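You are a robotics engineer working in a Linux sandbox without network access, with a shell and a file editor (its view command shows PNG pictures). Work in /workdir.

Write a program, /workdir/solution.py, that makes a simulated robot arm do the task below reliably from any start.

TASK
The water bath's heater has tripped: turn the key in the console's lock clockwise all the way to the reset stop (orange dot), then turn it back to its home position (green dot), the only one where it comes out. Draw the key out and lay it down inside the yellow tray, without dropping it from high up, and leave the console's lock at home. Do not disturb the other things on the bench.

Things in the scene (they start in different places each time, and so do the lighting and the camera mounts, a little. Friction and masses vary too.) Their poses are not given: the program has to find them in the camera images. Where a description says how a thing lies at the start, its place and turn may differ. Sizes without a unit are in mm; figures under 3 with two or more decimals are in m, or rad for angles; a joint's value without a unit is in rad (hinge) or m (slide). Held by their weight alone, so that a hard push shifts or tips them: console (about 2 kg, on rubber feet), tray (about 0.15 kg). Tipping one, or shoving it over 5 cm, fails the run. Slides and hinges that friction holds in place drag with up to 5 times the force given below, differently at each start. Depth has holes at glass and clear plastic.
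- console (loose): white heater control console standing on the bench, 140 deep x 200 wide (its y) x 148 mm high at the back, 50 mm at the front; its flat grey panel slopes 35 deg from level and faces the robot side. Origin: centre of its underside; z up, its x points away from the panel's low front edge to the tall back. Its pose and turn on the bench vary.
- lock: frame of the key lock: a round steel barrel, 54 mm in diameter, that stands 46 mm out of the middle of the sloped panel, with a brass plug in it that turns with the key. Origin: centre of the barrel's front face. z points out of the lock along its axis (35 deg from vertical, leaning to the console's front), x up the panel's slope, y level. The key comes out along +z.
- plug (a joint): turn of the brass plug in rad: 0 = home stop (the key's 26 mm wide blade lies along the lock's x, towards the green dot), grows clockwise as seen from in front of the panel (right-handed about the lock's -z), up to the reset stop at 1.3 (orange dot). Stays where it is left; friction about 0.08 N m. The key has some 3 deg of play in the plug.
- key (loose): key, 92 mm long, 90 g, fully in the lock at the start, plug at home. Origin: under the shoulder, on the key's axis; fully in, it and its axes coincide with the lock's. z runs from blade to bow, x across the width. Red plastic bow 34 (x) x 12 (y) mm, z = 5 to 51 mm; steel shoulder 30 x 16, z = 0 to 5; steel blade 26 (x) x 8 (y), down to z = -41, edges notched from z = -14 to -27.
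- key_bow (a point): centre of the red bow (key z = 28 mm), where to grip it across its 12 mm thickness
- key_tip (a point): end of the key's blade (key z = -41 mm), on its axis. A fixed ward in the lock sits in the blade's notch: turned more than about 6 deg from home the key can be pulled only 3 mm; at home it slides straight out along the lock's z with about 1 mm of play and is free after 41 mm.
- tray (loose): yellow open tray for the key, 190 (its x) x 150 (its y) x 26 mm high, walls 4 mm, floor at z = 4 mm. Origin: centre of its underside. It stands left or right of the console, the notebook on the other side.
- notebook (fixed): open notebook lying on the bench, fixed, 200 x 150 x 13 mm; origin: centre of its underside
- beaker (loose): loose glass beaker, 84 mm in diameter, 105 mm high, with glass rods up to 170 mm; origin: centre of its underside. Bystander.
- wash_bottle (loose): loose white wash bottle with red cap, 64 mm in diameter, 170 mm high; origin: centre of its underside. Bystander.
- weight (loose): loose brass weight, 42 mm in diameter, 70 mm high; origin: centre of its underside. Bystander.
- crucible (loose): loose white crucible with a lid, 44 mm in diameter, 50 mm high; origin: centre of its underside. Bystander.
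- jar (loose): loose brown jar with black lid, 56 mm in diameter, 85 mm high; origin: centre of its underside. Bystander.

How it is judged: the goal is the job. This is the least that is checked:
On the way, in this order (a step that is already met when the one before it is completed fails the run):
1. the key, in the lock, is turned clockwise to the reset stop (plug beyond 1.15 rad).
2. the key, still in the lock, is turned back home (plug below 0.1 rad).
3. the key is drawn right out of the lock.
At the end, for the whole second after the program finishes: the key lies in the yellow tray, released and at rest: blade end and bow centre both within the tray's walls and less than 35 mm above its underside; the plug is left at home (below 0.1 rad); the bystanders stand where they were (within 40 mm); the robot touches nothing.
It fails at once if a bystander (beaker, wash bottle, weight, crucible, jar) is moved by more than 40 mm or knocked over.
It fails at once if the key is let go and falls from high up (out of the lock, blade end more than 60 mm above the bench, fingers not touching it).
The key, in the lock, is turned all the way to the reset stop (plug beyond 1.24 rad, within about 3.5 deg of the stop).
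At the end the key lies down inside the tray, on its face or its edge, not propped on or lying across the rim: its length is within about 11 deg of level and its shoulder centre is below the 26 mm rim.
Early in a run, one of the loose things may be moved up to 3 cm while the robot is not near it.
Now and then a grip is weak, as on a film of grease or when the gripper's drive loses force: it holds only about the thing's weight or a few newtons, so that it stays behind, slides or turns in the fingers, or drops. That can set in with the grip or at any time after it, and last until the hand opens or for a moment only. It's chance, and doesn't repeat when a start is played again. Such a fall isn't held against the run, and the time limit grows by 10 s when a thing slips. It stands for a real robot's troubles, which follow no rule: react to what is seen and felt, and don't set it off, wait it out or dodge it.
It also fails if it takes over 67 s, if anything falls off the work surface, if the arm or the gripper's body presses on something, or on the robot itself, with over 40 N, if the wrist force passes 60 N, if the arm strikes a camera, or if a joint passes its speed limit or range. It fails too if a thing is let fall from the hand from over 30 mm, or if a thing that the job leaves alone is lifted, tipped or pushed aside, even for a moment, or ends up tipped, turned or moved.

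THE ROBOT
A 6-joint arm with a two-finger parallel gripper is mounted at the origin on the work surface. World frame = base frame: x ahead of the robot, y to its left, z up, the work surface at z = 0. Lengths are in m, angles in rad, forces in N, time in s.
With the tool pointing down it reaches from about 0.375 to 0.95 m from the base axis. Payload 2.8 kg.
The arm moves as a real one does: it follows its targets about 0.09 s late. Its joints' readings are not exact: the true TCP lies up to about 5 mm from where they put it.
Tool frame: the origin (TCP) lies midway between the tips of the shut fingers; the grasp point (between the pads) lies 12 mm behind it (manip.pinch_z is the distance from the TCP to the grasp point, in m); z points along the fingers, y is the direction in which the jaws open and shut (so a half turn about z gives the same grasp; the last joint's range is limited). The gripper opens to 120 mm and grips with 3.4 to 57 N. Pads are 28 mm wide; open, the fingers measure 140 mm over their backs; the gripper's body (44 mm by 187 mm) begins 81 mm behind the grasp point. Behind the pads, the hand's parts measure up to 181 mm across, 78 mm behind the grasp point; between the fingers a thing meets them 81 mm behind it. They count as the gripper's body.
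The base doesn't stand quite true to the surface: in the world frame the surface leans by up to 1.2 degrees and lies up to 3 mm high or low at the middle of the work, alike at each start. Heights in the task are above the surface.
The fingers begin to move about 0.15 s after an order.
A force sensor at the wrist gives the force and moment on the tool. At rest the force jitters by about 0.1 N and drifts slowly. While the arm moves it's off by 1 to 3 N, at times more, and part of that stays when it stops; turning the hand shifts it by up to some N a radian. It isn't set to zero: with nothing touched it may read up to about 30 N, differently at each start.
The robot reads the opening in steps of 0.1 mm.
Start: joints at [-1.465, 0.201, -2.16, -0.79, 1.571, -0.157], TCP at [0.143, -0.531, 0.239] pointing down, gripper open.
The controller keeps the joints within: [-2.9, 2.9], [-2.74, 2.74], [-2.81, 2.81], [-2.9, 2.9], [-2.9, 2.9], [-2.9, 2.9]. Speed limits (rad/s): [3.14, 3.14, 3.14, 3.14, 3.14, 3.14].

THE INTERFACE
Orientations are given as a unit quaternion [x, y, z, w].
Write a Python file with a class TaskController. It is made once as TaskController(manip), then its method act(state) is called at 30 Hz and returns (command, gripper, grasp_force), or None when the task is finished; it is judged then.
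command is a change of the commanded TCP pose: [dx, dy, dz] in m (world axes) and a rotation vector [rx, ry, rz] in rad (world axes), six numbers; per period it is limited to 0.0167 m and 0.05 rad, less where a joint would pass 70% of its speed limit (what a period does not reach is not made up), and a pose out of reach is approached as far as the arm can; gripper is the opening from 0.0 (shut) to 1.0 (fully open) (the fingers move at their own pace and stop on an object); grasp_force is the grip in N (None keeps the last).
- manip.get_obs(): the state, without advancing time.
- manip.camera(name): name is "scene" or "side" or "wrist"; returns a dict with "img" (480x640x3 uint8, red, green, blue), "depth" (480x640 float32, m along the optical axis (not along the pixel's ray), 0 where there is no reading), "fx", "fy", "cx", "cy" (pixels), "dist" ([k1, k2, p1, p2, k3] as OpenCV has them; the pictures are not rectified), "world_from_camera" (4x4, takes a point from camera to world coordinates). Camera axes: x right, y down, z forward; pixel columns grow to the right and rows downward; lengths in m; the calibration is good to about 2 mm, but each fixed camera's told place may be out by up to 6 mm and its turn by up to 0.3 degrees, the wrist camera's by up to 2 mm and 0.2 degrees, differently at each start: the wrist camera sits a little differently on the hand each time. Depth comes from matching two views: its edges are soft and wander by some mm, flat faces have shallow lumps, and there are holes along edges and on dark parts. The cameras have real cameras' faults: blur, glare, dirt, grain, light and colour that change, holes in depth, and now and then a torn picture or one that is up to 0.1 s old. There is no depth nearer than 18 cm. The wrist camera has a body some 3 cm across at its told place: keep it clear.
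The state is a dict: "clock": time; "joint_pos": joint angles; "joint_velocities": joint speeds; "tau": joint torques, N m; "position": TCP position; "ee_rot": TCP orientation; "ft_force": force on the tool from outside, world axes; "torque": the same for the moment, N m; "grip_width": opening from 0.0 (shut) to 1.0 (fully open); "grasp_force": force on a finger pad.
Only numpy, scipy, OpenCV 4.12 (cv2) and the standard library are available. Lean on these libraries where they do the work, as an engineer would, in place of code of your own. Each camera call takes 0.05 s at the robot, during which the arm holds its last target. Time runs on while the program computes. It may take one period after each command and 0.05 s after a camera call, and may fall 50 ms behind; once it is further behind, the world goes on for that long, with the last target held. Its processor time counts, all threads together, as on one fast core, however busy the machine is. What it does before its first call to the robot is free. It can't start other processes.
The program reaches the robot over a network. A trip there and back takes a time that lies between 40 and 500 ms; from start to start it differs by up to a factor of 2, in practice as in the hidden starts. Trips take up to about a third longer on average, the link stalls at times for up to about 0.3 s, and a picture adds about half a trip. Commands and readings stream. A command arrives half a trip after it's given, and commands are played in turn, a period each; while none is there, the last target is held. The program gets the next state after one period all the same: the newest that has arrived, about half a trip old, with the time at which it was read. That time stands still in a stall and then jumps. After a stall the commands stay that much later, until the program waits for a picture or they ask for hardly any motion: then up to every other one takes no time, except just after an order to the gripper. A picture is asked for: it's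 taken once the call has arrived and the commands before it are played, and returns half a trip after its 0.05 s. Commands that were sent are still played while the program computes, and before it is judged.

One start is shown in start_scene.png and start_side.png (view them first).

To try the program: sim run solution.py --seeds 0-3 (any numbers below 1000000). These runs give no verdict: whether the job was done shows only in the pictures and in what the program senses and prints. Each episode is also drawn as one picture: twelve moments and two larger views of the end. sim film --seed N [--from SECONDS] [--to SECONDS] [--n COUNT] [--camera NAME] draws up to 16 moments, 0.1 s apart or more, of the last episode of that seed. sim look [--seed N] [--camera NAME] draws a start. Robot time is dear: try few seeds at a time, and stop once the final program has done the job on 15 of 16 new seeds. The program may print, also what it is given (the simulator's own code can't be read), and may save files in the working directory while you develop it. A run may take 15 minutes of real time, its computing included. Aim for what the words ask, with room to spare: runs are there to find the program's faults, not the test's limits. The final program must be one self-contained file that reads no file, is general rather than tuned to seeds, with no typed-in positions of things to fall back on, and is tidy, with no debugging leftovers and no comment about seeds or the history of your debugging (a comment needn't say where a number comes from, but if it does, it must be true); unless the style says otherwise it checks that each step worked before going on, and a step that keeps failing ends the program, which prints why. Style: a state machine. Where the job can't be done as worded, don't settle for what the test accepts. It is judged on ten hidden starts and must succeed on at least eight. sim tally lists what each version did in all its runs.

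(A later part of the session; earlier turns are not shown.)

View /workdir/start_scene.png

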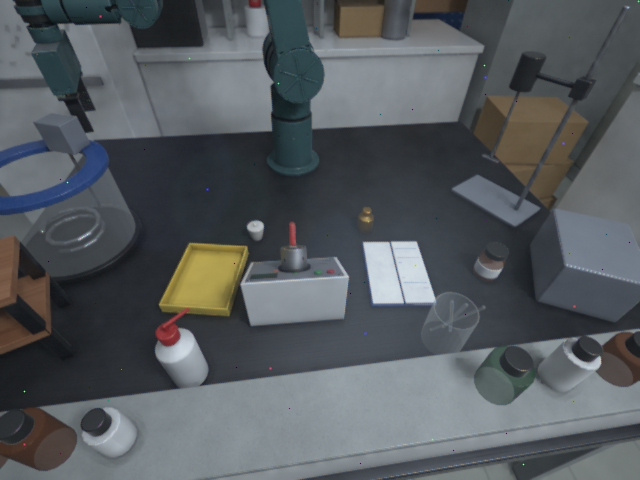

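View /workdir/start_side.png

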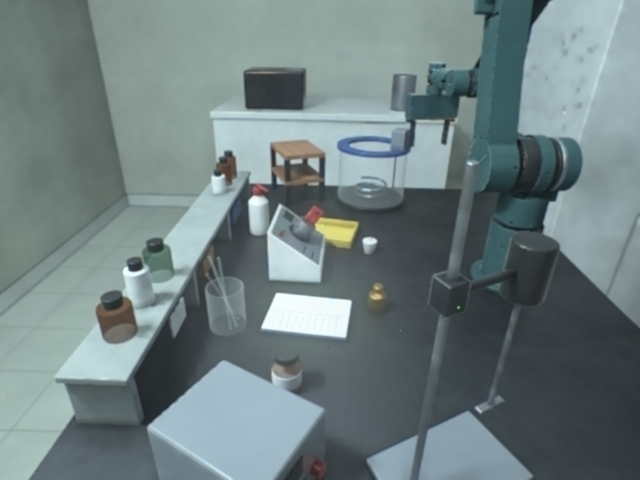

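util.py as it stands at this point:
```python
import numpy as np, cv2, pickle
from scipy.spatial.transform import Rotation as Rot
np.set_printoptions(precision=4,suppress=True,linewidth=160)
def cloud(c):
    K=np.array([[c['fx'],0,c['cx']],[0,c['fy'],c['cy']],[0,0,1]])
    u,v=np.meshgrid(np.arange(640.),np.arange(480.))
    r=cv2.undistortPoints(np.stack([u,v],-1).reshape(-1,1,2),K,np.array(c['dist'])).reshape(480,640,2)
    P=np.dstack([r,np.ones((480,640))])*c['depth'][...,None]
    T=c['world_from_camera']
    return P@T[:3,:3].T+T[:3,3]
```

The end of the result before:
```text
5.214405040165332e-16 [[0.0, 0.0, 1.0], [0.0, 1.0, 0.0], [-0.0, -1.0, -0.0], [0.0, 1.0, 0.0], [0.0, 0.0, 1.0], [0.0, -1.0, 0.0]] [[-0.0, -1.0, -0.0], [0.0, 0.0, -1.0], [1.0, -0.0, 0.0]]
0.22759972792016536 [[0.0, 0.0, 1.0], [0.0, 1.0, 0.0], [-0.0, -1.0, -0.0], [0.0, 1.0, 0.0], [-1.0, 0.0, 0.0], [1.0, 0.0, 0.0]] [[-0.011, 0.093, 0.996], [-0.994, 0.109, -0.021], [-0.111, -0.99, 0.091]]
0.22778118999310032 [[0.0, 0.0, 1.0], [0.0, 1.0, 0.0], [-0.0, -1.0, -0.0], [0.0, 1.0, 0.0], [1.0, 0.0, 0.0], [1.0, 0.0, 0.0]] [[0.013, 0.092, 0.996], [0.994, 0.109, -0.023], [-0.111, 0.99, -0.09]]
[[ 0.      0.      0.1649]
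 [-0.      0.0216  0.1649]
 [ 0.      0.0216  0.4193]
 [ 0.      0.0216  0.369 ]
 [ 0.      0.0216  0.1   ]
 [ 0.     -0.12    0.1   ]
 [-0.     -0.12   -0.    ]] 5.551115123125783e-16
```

```bash
cd /workdir; python3 -c "
from util import *
log,pics=pickle.load(open('data/p1.pkl','rb'))
d=pickle.load(open('data/p0.pkl','rb'))
def crop(im,x,y,r): return cv2.resize(im[y-r:y+r,x-r:x+r,::-1],(480,480),interpolation=cv2.INTER_CUBIC)
o=[crop(pics[1][0]['img'],338,222,70),crop(pics[3][0]['img'],318,190,70),crop(pics[4][0]['img'],340,190,90),crop(d['side']['img'],305,235,40)]
cv2.imwrite('m.png',np.hstack(o))
key=np.array([.53,.058,.16]);n0=np.array([-.574*np.cos(.27),-.574*np.sin(.27),.819])
for c in [p[0] for p in pics[:5]]+[d['scene'],d['side']]:
    P=cloud(c)[c['depth']>0];o=key-.074*n0;n=n0
    B=P[(abs(P[:,2])<.02)&(P[:,0]>.2)&(P[:,0]<.75)&(abs(P[:,1])<.5)];b=np.zeros(3)
    for t in (.02,.006,.003,.003):
        A=np.c_[B[:,:2]-[.55,0],np.ones(len(B))];m=abs(A@b-B[:,2])<t;b=np.linalg.lstsq(A[m],B[m,2],rcond=None)[0]
    for t in (.015,.005,.003,.002):
        h=(P-o)@n;r=np.linalg.norm(P-o-h[:,None]*n,axis=1);m=(abs(h)<t)&(r>.04)&(r<.08)
        cc=P[m].mean(0);n=np.linalg.svd(P[m]-cc,full_matrices=False)[2][2];n*=np.sign(n[2]);o=o+n*((cc-o)@n)
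    print(m.sum(),n,np.degrees([np.arccos(n[2]),np.arctan2(-n[1],-n[0])]),o,h[m].std(),'bench',b)
"
```

View /workdir/m.png

```text
18925 [-0.5438 -0.1363  0.8281] [34.0965 14.0744] [0.5713 0.0694 0.0989] 0.0008108439654240208 bench [-0.0149 -0.0116  0.0004]
25146 [-0.5441 -0.1357  0.828 ] [34.1095 13.9987] [0.571  0.0693 0.0994] 0.0007627744664536184 bench [-0.0146 -0.0117  0.0012]
29679 [-0.5437 -0.1351  0.8283] [34.0721 13.9499] [0.5709 0.0693 0.0994] 0.0007391252924489858 bench [-0.0145 -0.0119  0.0015]
26206 [-0.5457 -0.1359  0.8269] [34.2224 13.9824] [0.571  0.0693 0.0994] 0.0007626548094595368 bench [-0.0135 -0.0115  0.0031]
17712 [-0.5457 -0.1288  0.828 ] [34.1067 13.2823] [0.5717 0.0695 0.0983] 0.0005735907627682889 bench [-0.0117 -0.021   0.0015]
728 [-0.5439 -0.1292  0.8292] [33.9867 13.3599] [0.5737 0.0699 0.0952] 0.0008656269219022059 bench [-0.008  -0.0112 -0.0008]
387 [-0.5389 -0.1389  0.8309] [33.8137 14.4542] [0.5722 0.0696 0.0975] 0.001050966556978041 bench [-0.0106 -0.015   0.0004]
```

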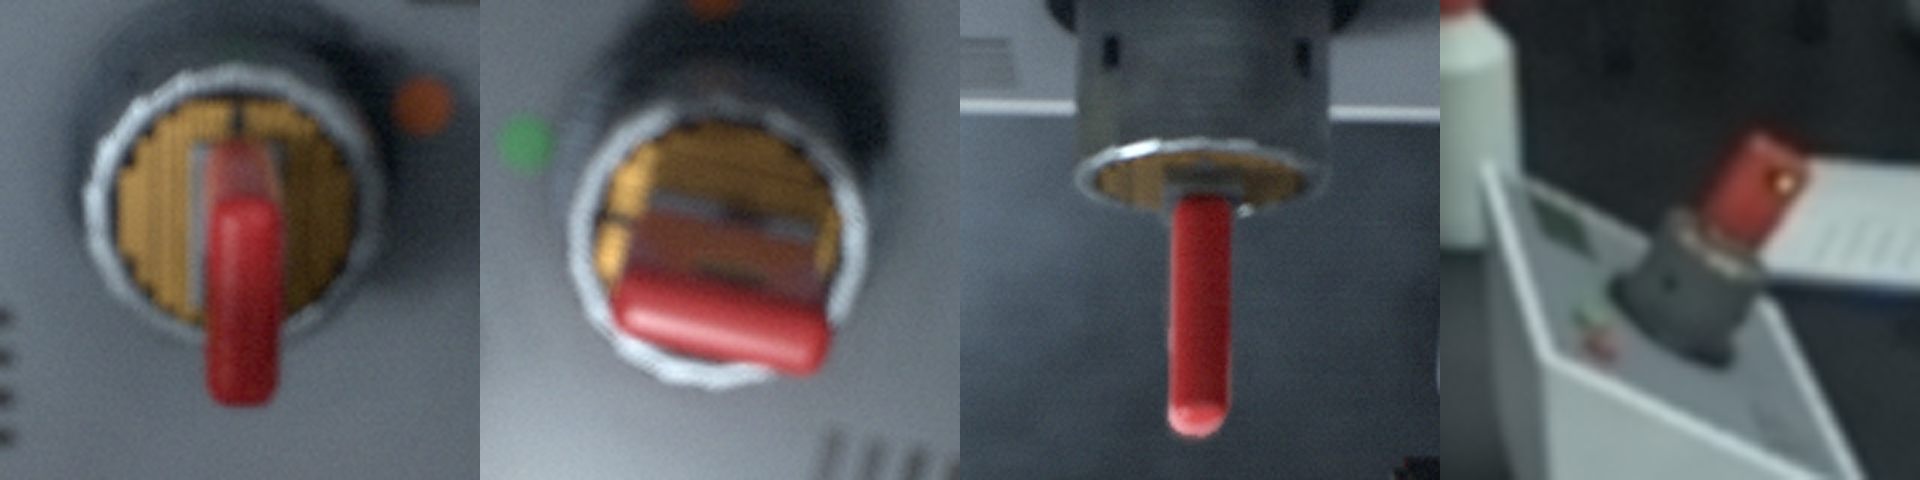

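```bash
cd /workdir; cat > solution.py <<'E'
"""Reset the heater with the console's key, draw the key out and lay it in the yellow tray.

The controller is a state machine. Each state is a generator that yields one command per
period and returns the next state; a state that cannot confirm its result hands over to one
that looks again, and a state entered too often ends the program.

The key is turned with the hand on the lock's axis, feeling for both stops. It is then gripped
anew at a slant, so that it can be laid level while the hand stays high above the tray's rim.
"""
from collections import Counter, deque
from itertools import product

import cv2
import numpy as np
from scipy.optimize import least_squares
from scipy.spatial.transform import Rotation

DT = 1 / 30
X, Y, Z = np.eye(3)

# The things, from the task's description (m, rad).
PANEL_SLOPE = np.radians(35)
BARREL_HEIGHT = 0.046
RESET_ANGLE = 1.3
BOW_CENTRE = np.array([0, 0, 0.028])
BOW_HALF = np.array([0.017, 0.006, 0.023])
KEY_TIP = np.array([0, 0, -0.041])
KEY_MIDDLE = np.array([0, 0, 0.005])
TRAY_HALF = np.array([0.095, 0.075])
TRAY_RIM = 0.026
TRAY_WALL = 0.004
BOW_CORNERS = np.array([(sx * x, sy * y, z) for sx, sy in product((-1, 1), repeat=2)
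                        for x, y, z in ((0.017, 0.006, 0.005), (0.017, 0.006, 0.046), (0.015, 0.003, 0.051))])
TRAY_CORNERS = np.array(list(product((-TRAY_HALF[0], TRAY_HALF[0]), (-TRAY_HALF[1], TRAY_HALF[1]), (0, TRAY_RIM))))

# The robot.
STROKE = 0.120
REACH = (0.25, 0.80)                  # distances from the base at which things are looked for
VIEW_POINT = np.array([0.015, 0, 0.085])   # where, in the tool frame, the wrist camera sees a thing well

# How the job is done.
TRAVEL_HEIGHT = 0.39
LOOK_PITCH = np.radians(10)
DRAW_SLANT = np.radians(65)           # between the hand and the key while it is drawn and carried
DRAW_LENGTH = 0.080
TIP_DOWN = np.radians(4)              # on its edge the key rests on the bow and the narrower blade
TURN_GRIP, CARRY_GRIP, SOFT_GRIP = 35.0, 50.0, 6.0
STOP_TORQUE = 0.22                    # above the plug's friction
PULL_LIMIT = 8.0
MAX_VISITS = 5


class Failure(Exception):
    """The job cannot go on."""


# ---------------------------------------------------------------- geometry

class Pose:
    """A rigid transform; `a @ b` chains poses, `a(points)` maps points."""

    def __init__(self, p=(0, 0, 0), R=None):
        self.p = np.array(p, float)
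        self.R = np.eye(3) if R is None else np.array(R, float)

    def __matmul__(self, other):
        return Pose(self(other.p), self.R @ other.R)

    def __call__(self, points):
        return np.asarray(points) @ self.R.T + self.p

    def inv(self):
        return Pose(-self.R.T @ self.p, self.R.T)

    def shifted(self, offset):
        return Pose(self.p + offset, self.R)

    def towards(self, other, share):
        return Pose(self.p + share * (other.p - self.p), rot(share * rotvec(other.R @ self.R.T)) @ self.R)


def rot(vector):
    return Rotation.from_rotvec(vector).as_matrix()


def rotvec(matrix):
    return Rotation.from_matrix(matrix).as_rotvec()


def norm(v):
    return float(np.linalg.norm(v))


def unit(v):
    return v / norm(v)


def limited(v, size):
    return v * min(1.0, size / max(norm(v), 1e-12))


def axes(z, towards_x):
    """The rotation with this z axis whose x axis is nearest to `towards_x`."""
    z = unit(z)
    y = unit(np.cross(z, towards_x))
    return np.column_stack([np.cross(y, z), y, z])


def hand_down(yaw, pitch):
    """Tool orientation: camera side towards `yaw`, fingers swung from straight down that way by `pitch`."""
    return rot(yaw * Z) @ rot(-pitch * Y) @ rot(np.pi * X)


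def bearing(v):
    return float(np.arctan2(v[1], v[0]))


def viewing(point, R):
    return Pose(point - R @ VIEW_POINT, R)


def fit_plane(points, origin, normal, bands):
    """Refine a plane on the points within ever narrower bands. Returns origin, normal, support."""
    for band in bands:
        near = points[np.abs((points - origin) @ normal) < band]
        if len(near) < 50:
            return origin, normal, 0
        centre = near.mean(0)
        fitted = np.linalg.eigh(np.cov(near.T))[1][:, 0]
        normal = fitted * np.sign(fitted @ normal)
        origin = origin + normal * ((centre - origin) @ normal)
    return origin, normal, len(near)


def box_distance(points, centre, half):
    d = np.abs(points - centre) - half
    return np.linalg.norm(np.maximum(d, 0), axis=1) + np.minimum(d.max(1), 0)


def min_rectangle(points):
    """Centre, long direction and (long, short) sides of the least rectangle round plane points."""
    centre, (a, b), angle = cv2.minAreaRect((points[:, :2] * 1000).astype(np.float32))
    angle = np.radians(angle if a >= b else angle + 90)
    return np.array(centre) / 1000, np.array([np.cos(angle), np.sin(angle), 0]), np.array([max(a, b), min(a, b)]) / 1000


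# ---------------------------------------------------------------- vision

class View:
    """One picture with its calibration."""

    def __init__(self, shot):
        self.rgb = cv2.GaussianBlur(cv2.medianBlur(shot["img"], 3), (0, 0), 0.8).astype(np.float32)
        self.depth = shot["depth"]
        self.K = np.array([[shot["fx"], 0, shot["cx"]], [0, shot["fy"], shot["cy"]], [0, 0, 1]])
        self.dist = np.asarray(shot["dist"], float)
        T = np.asarray(shot["world_from_camera"])
        self.pose = Pose(T[:3, 3], T[:3, :3])

    def rays(self, pixels):
        flat = cv2.undistortPoints(np.asarray(pixels, float).reshape(-1, 1, 2), self.K, self.dist).reshape(-1, 2)
        return np.column_stack([flat, np.ones(len(flat))])

    def points(self, mask=True, stride=1):
        """World points of the masked pixels that have depth."""
        rows, cols = np.nonzero(((self.depth > 0) & mask)[::stride, ::stride])
        if not len(rows):
            return np.empty((0, 3))
        rows, cols = rows * stride, cols * stride
        return self.pose(self.rays(np.column_stack([cols, rows])) * self.depth[rows, cols, None])

    def on_plane(self, pixels, plane):
        """Where the pixels' rays meet the xy plane of the pose `plane`, in that frame."""
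        camera = plane.inv() @ self.pose
        rays = self.rays(pixels) @ camera.R.T
        return camera.p - rays * (camera.p[2] / rays[:, 2:])

    def red_blobs(self, min_area):
        r, g, b = cv2.split(self.rgb)
        redness = r - g - np.maximum(g - b, 0)
        return self.blobs(redness, (redness > 0.22 * r + 4), min_area)

    def yellow_blobs(self, min_area):
        r, g, b = cv2.split(self.rgb)
        yellowness = np.minimum(r, g) - b - 0.6 * np.abs(r - g)
        return self.blobs(yellowness, (yellowness > 0.14 * g + 4), min_area)

    @staticmethod
    def blobs(strength, seed, min_area):
        """Masks of the largest patches of `seed`, each trimmed of its faint, blurred fringe."""
        seed = cv2.morphologyEx(seed.astype(np.uint8), cv2.MORPH_CLOSE, np.ones((3, 3), np.uint8))
        _, labels, stats, _ = cv2.connectedComponentsWithStats(seed)
        areas = stats[1:, cv2.CC_STAT_AREA]
        masks = [labels == i + 1 for i in np.argsort(-areas)[:12] if areas[i] >= min_area]
        return [mask & (strength > 0.4 * np.median(strength[mask])) for mask in masks]

    def outline(self, mask):
        """The mask's edge pixels that lie on its convex hull and clear of the picture's border."""
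        contours, _ = cv2.findContours(mask.astype(np.uint8), cv2.RETR_EXTERNAL, cv2.CHAIN_APPROX_NONE)
        edge = np.vstack(contours).reshape(-1, 2).astype(float)
        inside = (edge > 1).all(1) & (edge < np.array(mask.shape[::-1]) - 2).all(1)
        edge = edge[inside & (hull_distance(edge, edge) > -2.5)]
        return edge[::max(1, len(edge) // 120)]

    def fit(self, mask, corners, guess, free, surface=None):
        """Fit a convex thing's pose to the mask's outline and, given `surface`, to its depth.

        `free` lists the degrees of freedom (x, y, z, rx, ry, rz in the thing's frame) to vary;
        `surface` is the thing's box (centre, half sizes). Returns the pose and its mean misfit in pixels.
        """
        edge = self.outline(mask)
        if len(edge) < 20:
            return guess, np.inf
        edge = self.rays(edge)[:, :2] * self.K[0, 0]
        solid = self.points(cv2.erode(mask.astype(np.uint8), np.ones((7, 7), np.uint8)) > 0) if surface else []
        solid = solid[::max(1, len(solid) // 60)]
        to_camera = self.pose.inv()
        pivot = corners.mean(0)

        def pose_of(values):
            step = np.zeros(6)
            step[free] = values
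            turn = rot(step[3:] / 30)
            return guess @ Pose(step[:3] / 1000 + pivot - turn @ pivot, turn)

        def misfit(values):
            pose = pose_of(values)
            seen = to_camera(pose(corners))
            errors = hull_distance(edge, seen[:, :2] / seen[:, 2:] * self.K[0, 0])
            if len(solid):
                errors = np.r_[errors, 700 * box_distance(pose.inv()(solid), *surface)]
            return errors

        result = least_squares(misfit, np.zeros(len(free)), loss="soft_l1", max_nfev=25, ftol=1e-3)
        return pose_of(result.x), float(np.abs(result.fun).mean())


def hull_distance(points, corners):
    """Signed distance (positive outside) from plane points to the sides of the corners' convex hull."""
    hull = corners[cv2.convexHull(corners.astype(np.float32), returnPoints=False).ravel()]
    if len(hull) < 3:
        return np.zeros(len(points))
    sides = np.roll(hull, -1, axis=0) - hull
    normals = sides[:, ::-1] * [1, -1] / np.linalg.norm(sides, axis=1, keepdims=True)
    return (points @ normals.T - (hull * normals).sum(1)).max(1)


def within_reach(points):
    distance = np.hypot(points[..., 0], points[..., 1])
    return (distance > REACH[0]) & (distance < REACH[1]) & (points[..., 0] > 0)


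def find_bench(cloud):
    origin, normal, support = fit_plane(cloud[within_reach(cloud)], np.zeros(3), Z, (0.02, 0.008, 0.004, 0.003))
    return Pose(origin, axes(normal, X)) if support else None


def find_lock(view, cloud, bench):
    """Rough pose of the lock: under the red patch that has a sloped panel round it."""
    best, best_support = None, 60
    for mask in view.red_blobs(25):
        points = view.points(mask)
        if len(points) < 8:
            continue
        bow = np.median(points, axis=0)
        if not within_reach(bow) or not 0.11 < bench.inv()(bow)[2] < 0.21:
            continue
        near = cloud[np.linalg.norm(cloud - bow, axis=1) < 0.15]
        for yaw in bearing(bow) + np.radians(np.arange(-70, 71, 4)):
            R = bench.R @ rot(yaw * Z) @ rot(-PANEL_SLOPE * Y)
            panel = Pose(bow - R[:, 2] * (BOW_CENTRE[2] + BARREL_HEIGHT), R)
            local = panel.inv()(near)
            local = local[(np.abs(local) < [0.075, 0.09, 0.025]).all(1) & (np.hypot(local[:, 0], local[:, 1]) > 0.035)]
            counts, edges = np.histogram(local[:, 2], bins=25, range=(-0.025, 0.025))
            counts = np.convolve(counts, np.ones(3), "same")
            if counts.max() > best_support:
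                best_support = counts.max()
                best = panel @ Pose(Z * (edges[counts.argmax()] + 0.001 + BARREL_HEIGHT))
    return best


def measure_lock(view, guess, bench):
    """From a close view: the lock's pose, and the key's turn and how far it stands out. None if unsure."""
    patches = [(mask, view.points(mask)) for mask in view.red_blobs(300)]
    patches = [(mask, np.median(points, axis=0)) for mask, points in patches if len(points) > 30]
    if not patches:
        return None
    mask, bow = min(patches, key=lambda patch: norm(patch[1] - guess(BOW_CENTRE)))
    if norm(bow - guess(BOW_CENTRE)) > 0.07:
        return None
    cloud = view.points(stride=3)
    normal = guess.R[:, 2]
    origin = bow - normal * (BOW_CENTRE[2] + BARREL_HEIGHT)
    for bands in ((0.03, 0.012, 0.005), (0.004, 0.002)):
        radius = np.linalg.norm(np.cross(cloud - origin, normal), axis=1)
        origin, normal, support = fit_plane(cloud[(radius > 0.04) & (radius < 0.08)], origin, normal, bands)
    up = bench.R[:, 2]
    if support < 400 or abs(np.arccos(normal @ up) - PANEL_SLOPE) > np.radians(3):
        return None
    face = Pose(origin + normal * BARREL_HEIGHT, axes(normal, up))
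    fits = [view.fit(mask, BOW_CORNERS, face @ Pose(R=rot(-turn * Z)), [0, 1, 2, 5], (BOW_CENTRE, BOW_HALF))
            for turn in (0.1, 0.9)]
    key, misfit = min(fits, key=lambda fit: fit[1])
    key = face.inv() @ key
    if key.p[2] < 0.004:
        seated = face @ Pose(key.p * [1, 1, 0], key.R)
        key, misfit = view.fit(mask, BOW_CORNERS, seated, [0, 1, 5], (BOW_CENTRE, BOW_HALF))
        key = face.inv() @ key
    if misfit > 2.5:
        return None
    return face @ Pose(key.p * [1, 1, 0]), -bearing(key.R[:, 0]), key.p[2]


def find_tray(view, bench):
    """Pose of the tray, its x axis pointing away from the robot. None if unsure."""
    for mask in view.yellow_blobs(600):
        points = view.points(mask, stride=2)
        if len(points) < 100 or not within_reach(np.median(points, axis=0)):
            continue
        floor = np.percentile(bench.inv()(points)[:, 2], 35)
        edge = view.outline(mask)
        if abs(floor) > 0.02 or len(edge) < 20:
            continue
        base = bench @ Pose(Z * (floor - TRAY_WALL))
        centre, along, _ = min_rectangle(view.on_plane(edge, base @ Pose(Z * TRAY_RIM)))
        guess = base @ Pose([*centre, 0], axes(Z, along * np.sign(along[:2] @ centre)))
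        tray, misfit = view.fit(mask, TRAY_CORNERS, guess, [0, 1, 5])
        if misfit * norm(tray.p - view.pose.p) / view.K[0, 0] < 0.003:
            return tray
    return None


def bow_in_hand(view):
    """First and last picture row of the bow between the fingers, or None."""
    middle = int(view.K[0, 2])
    for mask in view.red_blobs(300):
        rows = np.nonzero(mask[:, middle - 35:middle + 35].sum(1) > 12)[0]
        if len(rows) > 20 and rows[-1] > view.K[1, 2]:
            return np.array([rows[0], rows[-1]])
    return None


def loose_red_spots(view, bench, lock):
    """Middles of the red patches that may be the fallen key's bow."""
    spots = []
    for mask in view.red_blobs(15):
        points = view.points(mask)
        if len(points) < 6:
            continue
        spot = np.median(points, axis=0)
        area = mask.sum() * (norm(spot - view.pose.p) / view.K[0, 0]) ** 2
        ceiling = 0.19 if norm((spot - lock.p)[:2]) < 0.09 else 0.06
        if norm(spot[:2]) < REACH[1] and bench.inv()(spot)[2] < ceiling and 2.5e-4 < area < 3e-3:
            spots.append(spot)
    return spots


def measure_loose_key(view, near, bench):
    """From a close view: the pose of the key lying about `near`. None if unsure."""
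    cloud = view.points(stride=2)
    for mask in view.red_blobs(300):
        points = view.points(cv2.erode(mask.astype(np.uint8), np.ones((5, 5), np.uint8)) > 0)
        if len(points) < 40 or norm(np.median(points, axis=0) - near) > 0.09:
            continue
        middle = np.median(points, axis=0)
        _, facing, _ = fit_plane(points, middle, bench.R[:, 2], (0.02, 0.004))
        fits = []
        for up in (bench.R[:, 2], facing)[:1 + (facing @ bench.R[:, 2] < 0.97)]:
            top = Pose(middle, axes(up, X))
            centre, along, _ = min_rectangle(view.on_plane(view.outline(mask), top))
            along = top.R @ along
            for R, half in ((axes(along, up), BOW_HALF[0]), (axes(along, np.cross(up, along)), BOW_HALF[1])):
                guess = Pose(top([*centre, -half]) - R @ BOW_CENTRE, R)
                fits.append(view.fit(mask, BOW_CORNERS, guess, list(range(6)), (BOW_CENTRE, BOW_HALF)))
        key, misfit = min(fits, key=lambda fit: fit[1])
        if misfit > 2.5:
            continue
        around = cloud[np.linalg.norm(cloud - middle, axis=1) < 0.1]
        ends = [key, key @ Pose(2 * BOW_CENTRE, rot(np.pi * X))]
        votes = [blade_votes(around, end) for end in ends]
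        if max(votes) > 15 and max(votes) > 1.5 * min(votes):
            return ends[int(np.argmax(votes))]
    return None


def upper_axis(key):
    """Of the key's x and y axes and their opposites, the one that points most nearly up (key frame)."""
    return max((X, -X, Y, -Y), key=lambda axis: (key.R @ axis)[2])


def blade_votes(cloud, key):
    """How many points lie where the upper side of this key's blade would be."""
    up = upper_axis(key)
    top = up * [0.013, 0.004, 0] + Z * -0.02
    half = np.where(np.abs(up) > 0, 0.005, [0.012, 0.006, 0.02])
    return int((box_distance(key.inv()(cloud), top, half) < 0).sum())


def lies_in_tray(key, tray):
    key = tray.inv() @ key
    ends = key([KEY_TIP, BOW_CENTRE + Z * BOW_HALF[2]])
    inside = (np.abs(ends[:, :2]) < TRAY_HALF - TRAY_WALL).all()
    return inside and abs(key.R[2, 2]) < np.sin(np.radians(10)) and key.p[2] < TRAY_RIM


def hand_clashes(cloud, hand, opening):
    """How many points the fingers and the gripper's body would sweep on their way in to `hand`."""
    local = hand.inv()(cloud)
    local[:, 1] = np.abs(local[:, 1])
    fingers = box_distance(local, [0, opening / 2 + 0.005, -0.1], [0.014, 0.005, 0.095]) < 0.002
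    body = box_distance(local, [0, 0, -0.19], [0.025, 0.094, 0.1]) < 0.008
    return int((fingers | body).sum())


# ---------------------------------------------------------------- controller

class TaskController:
    def __init__(self, manip):
        self.manip = manip
        self.pinch = Z * manip.pinch_z
        self.machine = self.run()
        self.state = None
        self.target = None                 # commanded TCP pose
        self.opening = STROKE
        self.grip_force = TURN_GRIP
        self.wrenches = deque(maxlen=12)
        self.zero = np.zeros(6)            # the force sensor's reading with nothing touched
        self.give = np.zeros(3)            # how far the hand has given way to forces

        self.bench = self.lock = self.tray = None
        self.key_turn = self.key_out = 0.0
        self.reset_done = False
        self.key_drawn = False
        self.hand_on_key = None            # tool pose in the key's frame
        self.rest = None                   # orientation in the tray's frame in which to lay the key
        self.held_width = None
        self.held_rows = None
        self.key_shifted = False
        self.loose_key = None
        self.obstacles = None

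    def act(self, state):
        self.state = state
        self.wrenches.append(np.r_[state["ft_force"], state["torque"]])
        if self.target is None:
            self.target = self.measured()
        wanted = next(self.machine, None)
        if wanted is None:
            return None
        step = limited(wanted.p - self.target.p, 0.016)
        turn = limited(rotvec(wanted.R @ self.target.R.T), 0.048)
        self.target = Pose(self.target.p + step, rot(turn) @ self.target.R)
        return np.r_[step, turn], self.opening / STROKE, self.grip_force

    def run(self):
        visits = Counter()
        state = self.survey
        try:
            while state:
                visits[state.__name__] += 1
                if visits[state.__name__] > MAX_VISITS:
                    raise Failure(f"{state.__name__} keeps failing")
                self.say(state.__name__)
                state = yield from state()
            self.say("done: the lock is reset and at home, and the key lies in the tray")
        except Failure as failure:
            self.say(f"giving up: {failure}")

    def say(self, text):
        print(f"{self.state['clock']:5.1f} s  {text}")

    # ---- senses

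    def measured(self):
        return Pose(self.state["position"], Rotation.from_quat(self.state["ee_rot"]).as_matrix())

    def width(self):
        return self.state["grip_width"] * STROKE

    def wrench(self, samples=3):
        return np.mean(list(self.wrenches)[-samples:], axis=0) - self.zero

    def tare(self):
        self.zero = self.zero + self.wrench(6)

    def look(self, camera):
        return View(self.manip.camera(camera))

    def grip_is_firm(self):
        return abs(self.width() - self.held_width) < 0.002 and self.state["grasp_force"] > 0.4 * self.grip_force

    def key_is_lost(self):
        return self.width() < 0.004

    def key_has_shifted(self):
        for _ in range(2):
            rows = bow_in_hand(self.look("wrist"))
            if rows is not None and self.held_rows is not None and np.abs(rows - self.held_rows).max() < 9:
                return False
        return True

    # ---- motions: each yields the TCP poses to command

    def wait(self, seconds):
        for _ in range(round(seconds / DT)):
            yield self.target

    def follow(self, path, seconds, stop=None):
        """Run smoothly along path(0..1). Returns True if `stop` cut the motion short."""
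        steps = max(round(seconds / DT), 8)
        for i in range(1, steps + 1):
            if stop and stop():
                return True
            yield path(0.5 - 0.5 * np.cos(np.pi * i / steps))
        return False

    def duration(self, goal, speed, spin=0.9):
        return np.pi / 2 * max(norm(goal.p - self.target.p) / speed, norm(rotvec(goal.R @ self.target.R.T)) / spin)

    def move(self, goal, speed=0.25, stop=None):
        start = self.target
        return (yield from self.follow(lambda u: start.towards(goal, u), self.duration(goal, speed), stop))

    def swing(self, goal, speed=0.35):
        """Move round the base rather than straight, climbing early or coming down late."""
        start = self.target

        def path(u):
            radius = (1 - u) * norm(start.p[:2]) + u * norm(goal.p[:2])
            angle = (1 - u) * bearing(start.p) + u * bearing(goal.p)
            rise = u ** 3 if goal.p[2] < start.p[2] else 1 - (1 - u) ** 3
            height = start.p[2] + rise * (goal.p[2] - start.p[2])
            return Pose([radius * np.cos(angle), radius * np.sin(angle), height], start.towards(goal, u).R)

        yield from self.follow(path, self.duration(goal, speed))

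    def settle(self):
        """Wait until the arm stands still."""
        recent = deque(maxlen=7)
        yield from self.wait(0.2)
        for _ in range(45):
            recent.append(np.r_[self.state["clock"], self.state["joint_pos"]])
            spread = np.ptp(recent, axis=0)
            if spread[0] > 0.15 and spread[1:].max() < 0.002:
                return
            yield self.target

    def arrive(self, goal, speed=0.25):
        """Move to `goal`, and make up for whatever part of the commands the arm did not carry out."""
        for _ in range(2):
            yield from self.move(goal, speed)
            yield from self.settle()
            actual = self.measured()
            if norm(actual.p - goal.p) < 0.0015 and norm(rotvec(actual.R @ goal.R.T)) < 0.006:
                return
            self.target = actual
        if norm(actual.p - goal.p) > 0.02:
            raise Failure("the arm cannot reach its goal")

    def giving_way(self, pose, slack=2.0):
        """`pose`, shifted little by little so that the force on the hand stays about `slack`."""
        force = self.wrench()[:3]
        excess = force - limited(force, slack)
        self.give = limited(self.give + limited(0.0006 * excess, 0.008) * DT, 0.008)
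        return pose.shifted(self.give)

    def close_on(self, pose, thickness, force):
        """Shut the fingers gently, letting the hand centre itself, then grip. True if they hold `thickness`."""
        self.give = np.zeros(3)
        self.opening, self.grip_force = 0.0, SOFT_GRIP
        widths = deque(maxlen=6)
        for i in range(75):
            widths.append(self.width())
            if i > 12 and np.ptp(widths) < 0.0003 and widths[-1] < thickness + 0.006:
                break
            yield self.giving_way(pose, slack=1.0)
        self.grip_force = force
        for _ in range(14):
            yield self.giving_way(pose, slack=1.0)
        self.held_width = self.width()
        return abs(self.held_width - thickness) < 0.003 and self.grip_is_firm()

    def open_to(self, opening):
        self.opening = opening
        for _ in range(60):
            if self.width() > opening - 0.006:
                return
            yield self.target
        raise Failure("the fingers do not open")

    def bow_grip(self, slant):
        """Tool pose in the key's frame: jaws across the bow, the hand swung towards the key's +x by `slant`."""
        R = rot(slant * Y) @ rot(np.pi * X)
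        return Pose(BOW_CENTRE + X * 0.004 * np.sin(slant) + R @ self.pinch, R)

    def key_in_lock(self, turn, out=0.0):
        return self.lock @ Pose(Z * out, rot(-turn * Z))

    def lock_view(self):
        return viewing(self.lock(BOW_CENTRE), hand_down(bearing(self.lock.R[:, 0]), LOOK_PITCH))

    def turn_to_stop(self, sense, stop):
        """Turn the key until it is felt to meet the stop expected at the angle `stop`. True if it did."""
        drag = deque([0.0], maxlen=12)
        speed = 0.0
        while sense * (self.key_turn - stop) < 0.2:
            if not self.grip_is_firm() or norm(self.wrench()[:3]) > 15:
                self.say("the grip gave way, or the key binds")
                return False
            remaining = sense * (stop - self.key_turn)
            torque = sense * self.wrench()[3:] @ self.lock.R[:, 2]
            if remaining > 0.08:
                drag.append(torque)
                if torque > 0.9:
                    self.say("the key is blocked short of the stop")
                    return False
            elif torque > np.median(drag) + STOP_TORQUE:
                return True
            speed = min(speed + 1.5 * DT, np.clip(2 * (remaining - 0.03), 0.09, 0.6))
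            self.key_turn += sense * speed * DT
            yield self.giving_way(self.key_in_lock(self.key_turn) @ self.bow_grip(0))
        self.say("no stop was felt")
        return False

    def lower(self, bottom, speed, touch):
        """Go straight down until the hand is pushed up by `touch`, at most to the height `bottom`."""
        while self.target.p[2] > bottom:
            if self.wrench()[2] > touch:
                return True
            yield self.target.shifted(-Z * speed * DT)
        return False

    # ---- states

    def survey(self):
        """Find the bench, the lock and the tray with the fixed cameras, and bring the hand over."""
        views = [self.look("scene"), self.look("side")]
        clouds = [view.points(stride=2) for view in views]
        self.bench = find_bench(clouds[0][::4])
        if self.bench is None:
            return self.survey
        cloud = np.vstack(clouds)
        self.lock = find_lock(views[0], cloud, self.bench) or find_lock(views[1], cloud, self.bench)
        self.tray = find_tray(views[0], self.bench) or find_tray(views[1], self.bench)
        if self.lock is None or self.tray is None:
            yield from self.wait(0.2)
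            return self.survey
        self.opening = 0.07
        yield from self.move(Pose([*self.target.p[:2], TRAVEL_HEIGHT], self.target.R), speed=0.3)
        yield from self.swing(self.lock_view())
        return self.look_at_lock

    def look_at_lock(self):
        """Measure the lock and its key from close by, until two pictures agree."""
        yield from self.open_to(0.07)
        previous = None
        for _ in range(6):
            if previous is None or norm(self.lock_view().p - self.target.p) > 0.012:
                yield from self.arrive(self.lock_view())
            found = measure_lock(self.look("wrist"), self.lock, self.bench)
            yield self.target
            if found is None:
                continue
            self.lock, self.key_turn, self.key_out = found
            if previous and norm(previous[0].p - self.lock.p) < 0.0015 and abs(previous[1] - self.key_turn) < 0.08:
                self.lock = previous[0].towards(self.lock, 0.5)
                self.key_turn = float(np.clip((previous[1] + self.key_turn) / 2, 0, RESET_ANGLE))
                return self.grip_to_draw if self.reset_done and self.key_out > 0.006 else self.grip_to_turn
            previous = found
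        self.say("no key is seen in the lock")
        return self.find_key if self.key_drawn else self.survey

    def let_go_in_lock(self):
        """Open the hand and back it off the key, to look at it again."""
        yield from self.open_to(0.05)
        yield from self.move(self.target.shifted(Z * 0.04))
        return self.look_at_lock

    def grip_to_turn(self):
        grip = self.key_in_lock(self.key_turn) @ self.bow_grip(0)
        self.opening = 0.04
        yield from self.move(grip.shifted(self.lock.R[:, 2] * 0.025 + Z * 0.02))
        yield from self.arrive(grip, speed=0.1)
        self.tare()
        if not (yield from self.close_on(grip, 2 * BOW_HALF[1], TURN_GRIP)):
            return self.let_go_in_lock
        return self.turn_home if self.reset_done else self.turn_to_reset

    def turn_to_reset(self):
        self.reset_done = yield from self.turn_to_stop(+1, RESET_ANGLE)
        return self.turn_home if self.reset_done else self.let_go_in_lock

    def turn_home(self):
        if not (yield from self.turn_to_stop(-1, 0.0)):
            return self.let_go_in_lock
        # Ease off the stop, into the middle of the key's play.
        self.key_turn += 0.05
        self.key_out = 0.0
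        self.lock = self.lock.shifted(self.give)
        yield from self.move(self.key_in_lock(self.key_turn) @ self.bow_grip(0))
        return self.grip_to_draw

    def grip_to_draw(self):
        """Swing the open fingers round the bow to the slanted grip."""
        yield from self.open_to(0.04)
        self.hand_on_key = self.bow_grip(DRAW_SLANT)
        self.rest = rot(TIP_DOWN * Y) @ axes(-X, Z)
        grip = self.key_in_lock(self.key_turn, self.key_out) @ self.hand_on_key
        start = self.target
        yield from self.follow(lambda u: start.towards(grip, u).shifted(self.lock.R[:, 2] * 0.008 * np.sin(np.pi * u)),
                               self.duration(grip, 0.1))
        yield from self.arrive(grip)
        self.tare()
        if not (yield from self.close_on(grip, 2 * BOW_HALF[1], CARRY_GRIP)):
            return self.let_go_in_lock
        self.held_rows = bow_in_hand(self.look("wrist"))
        return self.draw

    def slide_key(self, out, top_speed):
        """Slide the held key along the lock's axis to `out`. False if it sticks or the grip gives way."""
        sense = np.sign(out - self.key_out)
        speed = 0.0
        while sense * (out - self.key_out) > 1e-4:
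            if -sense * self.wrench()[:3] @ self.lock.R[:, 2] > PULL_LIMIT or (sense > 0 and not self.grip_is_firm()):
                return False
            near_ward = self.key_out < 0.007
            speed = min(speed + 0.15 * DT, 0.008 if near_ward else top_speed, 0.006 + 4 * abs(out - self.key_out))
            self.key_out += sense * speed * DT
            yield self.giving_way(self.key_in_lock(self.key_turn, self.key_out) @ self.hand_on_key)
        return True

    def draw(self):
        """Pull the key half way, see that it has come along, then pull it clear."""
        came = yield from self.slide_key(max(self.key_out, 0.025), 0.03)
        if not came or self.key_has_shifted():
            self.say("the key did not come along")
            yield from self.slide_key(0.0, 0.03)
            return self.let_go_in_lock
        self.key_drawn = True
        if not (yield from self.slide_key(DRAW_LENGTH, 0.06)):
            if self.key_is_lost() or self.key_out < -KEY_TIP[2]:
                self.say("the key stayed behind")
                return self.let_go_in_lock
            yield from self.move(self.key_in_lock(self.key_turn, DRAW_LENGTH) @ self.hand_on_key)
        return self.let_go_in_lock if self.key_is_lost() else self.carry

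    def laying_pose(self):
        """Tool pose with the held key resting in the middle of the tray."""
        lowest = (BOW_CORNERS @ self.rest.T)[:, 2].min()
        middle = self.rest @ KEY_MIDDLE
        return self.tray @ Pose([-middle[0], -middle[1], TRAY_WALL - lowest], self.rest) @ self.hand_on_key

    def carry(self):
        """Bring the key over the tray, and measure the tray afresh."""
        over = self.laying_pose().shifted(Z * 0.11)
        start = self.target

        def path(u):
            pose = start.towards(over, u)
            return pose.shifted(Z * (start.p[2] - pose.p[2]) * (1 - u * u))

        if (yield from self.follow(path, self.duration(over, 0.3), self.key_is_lost)):
            return self.find_key
        yield from self.arrive(over)
        for camera in ("wrist", "wrist", "scene", "side"):
            tray = find_tray(self.look(camera), self.bench)
            if tray:
                self.tray = tray if tray.R[:, 0] @ self.tray.R[:, 0] > 0 else tray @ Pose(R=rot(np.pi * Z))
                self.key_shifted = self.key_has_shifted()
                yield self.target
                return self.find_key if self.key_is_lost() else self.lay_down
        return self.carry

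    def lay_down(self):
        """Lower the key until it is felt to touch the tray's floor, and let go."""
        goal = self.laying_pose()
        self.tare()
        if self.key_shifted:
            self.say("the key has shifted in the fingers")
            goal = goal.shifted(self.tray.R[:, 0] * 0.04)
        clearance = 0.08 if self.key_shifted else 0.012
        touched = yield from self.move(goal.shifted(Z * clearance), speed=0.1,
                                       stop=lambda: self.wrench()[2] > 5 or self.key_is_lost())
        if not touched:
            yield from self.settle()
            self.tare()
            touched = yield from self.lower(goal.p[2] - 0.012, 0.016 if self.key_shifted else 0.008, 2.0)
        if self.key_is_lost():
            return self.find_key
        if not touched:
            self.say("the tray's floor was not felt")
            yield from self.move(goal.shifted(Z * 0.11))
            return self.carry
        if self.target.p[2] > goal.p[2] + 0.01:
            yield from self.tip_over(goal.p[2])
        yield from self.open_to(self.held_width + 0.03)
        yield from self.move(self.target.shifted(Z * 0.05), speed=0.15)
        return self.check_tray

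    def tip_over(self, bottom):
        """The key stands on its tip: grip it lightly and swing the hand down round the tip."""
        self.grip_force = SOFT_GRIP
        start = self.target
        height = start.p[2] - bottom
        length = max(norm(BOW_CENTRE - KEY_TIP), height)
        first = angle = np.arcsin(height / length)
        for _ in range(150):
            if angle < 0.03 or self.key_is_lost():
                return
            if self.wrench()[2] < 7 or angle > 1.0:
                angle -= 0.6 * DT
            back = length * (np.cos(angle) - np.cos(first))
            yield start.shifted(Z * (length * np.sin(angle) - height) - self.tray.R[:, 0] * back)

    def inspect(self, spot, R):
        """Look at the key lying about `spot` with the wrist camera. True if its pose was found."""
        self.opening = 0.09
        for lift in (0.02, 0.05):
            yield from self.arrive(viewing(spot, R).shifted(Z * lift + self.headroom(spot)))
            for _ in range(2):
                view = self.look("wrist")
                self.loose_key = measure_loose_key(view, spot, self.bench)
                yield self.target
                if self.loose_key:
                    self.obstacles = view.points(stride=4)
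                    if norm((spot - self.tray.p)[:2]) < 0.12:
                        self.tray = find_tray(view, self.bench) or self.tray
                    return True
        return False

    def headroom(self, spot):
        """Extra height that keeps the open hand above the console when `spot` is beside it."""
        beside = norm((spot - self.lock.p)[:2]) < 0.2
        return Z * max(0.0, self.lock.p[2] - 0.06 - spot[2]) * beside

    def check_tray(self):
        seen = yield from self.inspect(self.tray(Z * 0.02), self.target.R)
        if not seen:
            return self.find_key
        return None if lies_in_tray(self.loose_key, self.tray) else self.pick_up

    def find_key(self):
        """The key is not where it should be: look for it with all the cameras."""
        self.opening = 0.09
        yield from self.move(Pose([*self.target.p[:2], max(self.target.p[2], 0.26)], self.target.R))
        yield from self.settle()
        spots = []
        for camera in ("wrist", "scene", "side"):
            for spot in loose_red_spots(self.look(camera), self.bench, self.lock):
                if all(norm(spot - other) > 0.04 for other in spots):
                    spots.append(spot)
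        spots.sort(key=lambda spot: spot[2])
        for spot in spots[:2]:
            if norm(spot - self.lock(BOW_CENTRE + Z * 0.015)) < 0.03:
                yield from self.swing(self.lock_view())
                return self.look_at_lock
            R = hand_down(bearing(spot), LOOK_PITCH)
            yield from self.swing(Pose([*viewing(spot, R).p[:2], 0.22], R))
            if (yield from self.inspect(spot, R)):
                return None if lies_in_tray(self.loose_key, self.tray) else self.pick_up
        # Not seen from here: try from over the ground between the lock and the tray.
        between = self.lock.p + np.random.default_rng().uniform(-0.3, 1) * (self.tray.p - self.lock.p)
        yield from self.swing(Pose([*between[:2], 0.3], hand_down(bearing(between), 0)))
        return self.find_key

    def pick_up(self):
        """Take the lying key by its bow, from the side on which the hand has most room."""
        key = self.loose_key
        up = upper_axis(key)
        thickness = 2 * abs(np.cross(up, Z) @ BOW_HALF)
        opening = thickness + 0.018
        outward = Z * np.sign(key.R[:2, 2] @ key.p[:2])
        cloud = np.vstack([self.obstacles, self.look("scene").points(stride=3), self.look("side").points(stride=3)])
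        cloud = cloud[(np.linalg.norm(cloud - key.p, axis=1) < 0.25) & (cloud[:, 2] < self.target.p[2] - 0.01)]
        grips = []
        for pitch, along in product((0, 0.3, -0.3, 0.6, -0.6), (-0.008, 0.008)):
            R = axes(-up, outward) @ rot(pitch * Y)
            tips = BOW_CENTRE + Z * along + up * (0.014 * abs(np.sin(pitch)) + 0.002 - min(abs(up @ BOW_HALF), 0.01))
            grips.append(Pose(tips, R))
        self.hand_on_key = min(grips, key=lambda grip: hand_clashes(cloud, key @ grip, opening) // 10)
        self.rest = axes(X * outward[2], Z) @ axes(Z, up).T
        grip = key @ self.hand_on_key
        above = grip @ Pose(-Z * 0.06)
        self.opening = opening
        yield from self.move(Pose([*above.p[:2], max(above.p[2], self.target.p[2])], grip.R))
        yield from self.settle()
        self.tare()
        for goal, speed in ((above, 0.1), (grip, 0.04)):
            if (yield from self.move(goal, speed, stop=lambda: norm(self.wrench()[:3]) > 6)):
                yield from self.move(self.target @ Pose(-Z * 0.003))
                break
        yield from self.settle()
        self.hand_on_key = key.inv() @ self.target
        held = norm(self.target.p - grip.p) < 0.008 and (yield from self.close_on(self.target, thickness, CARRY_GRIP))
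        if not held:
            yield from self.open_to(opening)
            yield from self.move(above)
            return self.find_key
        self.held_rows = bow_in_hand(self.look("wrist"))
        in_tray = norm((key.p - self.tray.p)[:2]) < 0.12
        yield from self.move(above, speed=0.15)
        yield from self.move(Pose([*above.p[:2], max(above.p[2], 0.12 if in_tray else 0.2)], above.R))
        return self.find_key if self.key_is_lost() else self.carry
E
cat > devtail.py <<'E'

import pickle, os, time
_Base = TaskController
class TaskController(_Base):
    def __init__(s, m):
        super().__init__(m); s.log=[]; s.pics=[]; s.cur=''
        s.name='data/run_%d.pkl'%(time.time()*10%1e7); print('LOG',s.name)
    def say(s,t):
        super().say(t)
        if ' ' not in t: s.cur=t
        if t=='look_at_lock': print('   lock',s.lock.p.round(4),round(np.degrees(bearing(s.lock.R[:,0])),1),'tray',s.tray.p.round(3),round(np.degrees(bearing(s.tray.R[:,0])),1))
        if t in('grip_to_turn','turn_to_reset','turn_home','grip_to_draw','draw','carry'): print('   lock',s.lock.p.round(4),'turn %.3f out %.4f'%(s.key_turn,s.key_out),'give',(s.give*1e3).round(1),'w %.4f'%s.width(),'q',np.round(s.state['joint_pos'],2))
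        if t.startswith('done'): k=s.tray.inv()@s.loose_key; print('   key in tray',k.p.round(3),'tilt %.1f'%np.degrees(np.arcsin(k.R[2,2])),upper_axis(k))
    def look(s,c):
        shot=s.manip.camera(c); s.pics.append((s.cur,c,s.state['clock'],shot,[None if x is None else (x.p,x.R) for x in (s.bench,s.lock,s.tray)])); return View(shot)
    def act(s,st):
        try: r=super().act(st)
        except Exception:
            import traceback; print(traceback.format_exc()); r=None
        s.log.append(dict(st,cur=s.cur,tp=s.target.p,tR=s.target.R,zero=s.zero,give=s.give,turn=s.key_turn,out=s.key_out,lockR=s.lock.R if s.lock else np.eye(3),op=s.opening,gf=s.grip_force))
        if r is None or st['clock']>66: pickle.dump((s.log,s.pics),open(s.name,'wb'))
        return r
E
cat > t0.py <<'E'
import pickle,time
from solution import *
np.set_printoptions(precision=4,suppress=True,linewidth=160)
d=pickle.load(open('data/p0.pkl','rb'));log,pics=pickle.load(open('data/p1.pkl','rb'))
t=time.time()
vs=[View(d['scene']),View(d['side'])];cl=[v.points(stride=2) for v in vs];b=find_bench(cl[0][::4]);c=np.vstack(cl)
print(b.p,b.R[:,2],time.time()-t)
for v in vs:
    t=time.time();l=find_lock(v,c,b);print(l and (l.p,np.degrees(bearing(l.R[:,0]))),time.time()-t)
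for v in vs+[View(pics[i][0]) for i in (5,6)]:
    t=time.time();r=find_tray(v,b);print(r and (r.p,np.degrees(bearing(r.R[:,0]))),time.time()-t)
for p in pics[:5]:
    t=time.time();r=measure_lock(View(p[0]),l,b);print(r and (r[0].p,np.degrees(bearing(r[0].R[:,0])),r[1:]),time.time()-t)
E
python3 t0.py
```

```text
[0.     0.     0.0033] [0.0075 0.0115 0.9999] 0.02486276626586914
(array([0.5647, 0.0476, 0.1422]), np.float64(14.943746340209026)) 0.032303571701049805
(array([0.5571, 0.0527, 0.1388]), np.float64(15.535162506549517)) 0.028894424438476562
None 0.009782552719116211
(array([ 0.405 ,  0.3643, -0.0037]), np.float64(0.16537014672958847)) 0.009341001510620117
(array([ 0.4254,  0.3541, -0.0036]), np.float64(0.6041869276973781)) 0.008174419403076172
(array([ 0.4259,  0.3556, -0.0024]), np.float64(0.46891549107507935)) 0.011550664901733398
(array([0.5499, 0.0483, 0.1369]), np.float64(14.993697944842722), (-0.011267269895333469, np.float64(0.0))) 0.03894686698913574
(array([0.5499, 0.048 , 0.1376]), np.float64(15.055284054897982), (-0.03395524781746008, np.float64(0.0))) 0.04530143737792969
(array([0.5502, 0.048 , 0.138 ]), np.float64(14.971999593085293), (-0.03841135057390521, np.float64(-2.7755575615628914e-17))) 0.043097496032714844
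(array([0.5529, 0.0479, 0.1396]), np.float64(15.092886717139306), (0.04323509428356425, np.float64(0.0))) 0.035729408264160156
(array([0.5513, 0.0472, 0.1371]), np.float64(14.081333344787144), (-0.052550138265419495, np.float64(0.0))) 0.04348635673522949
```

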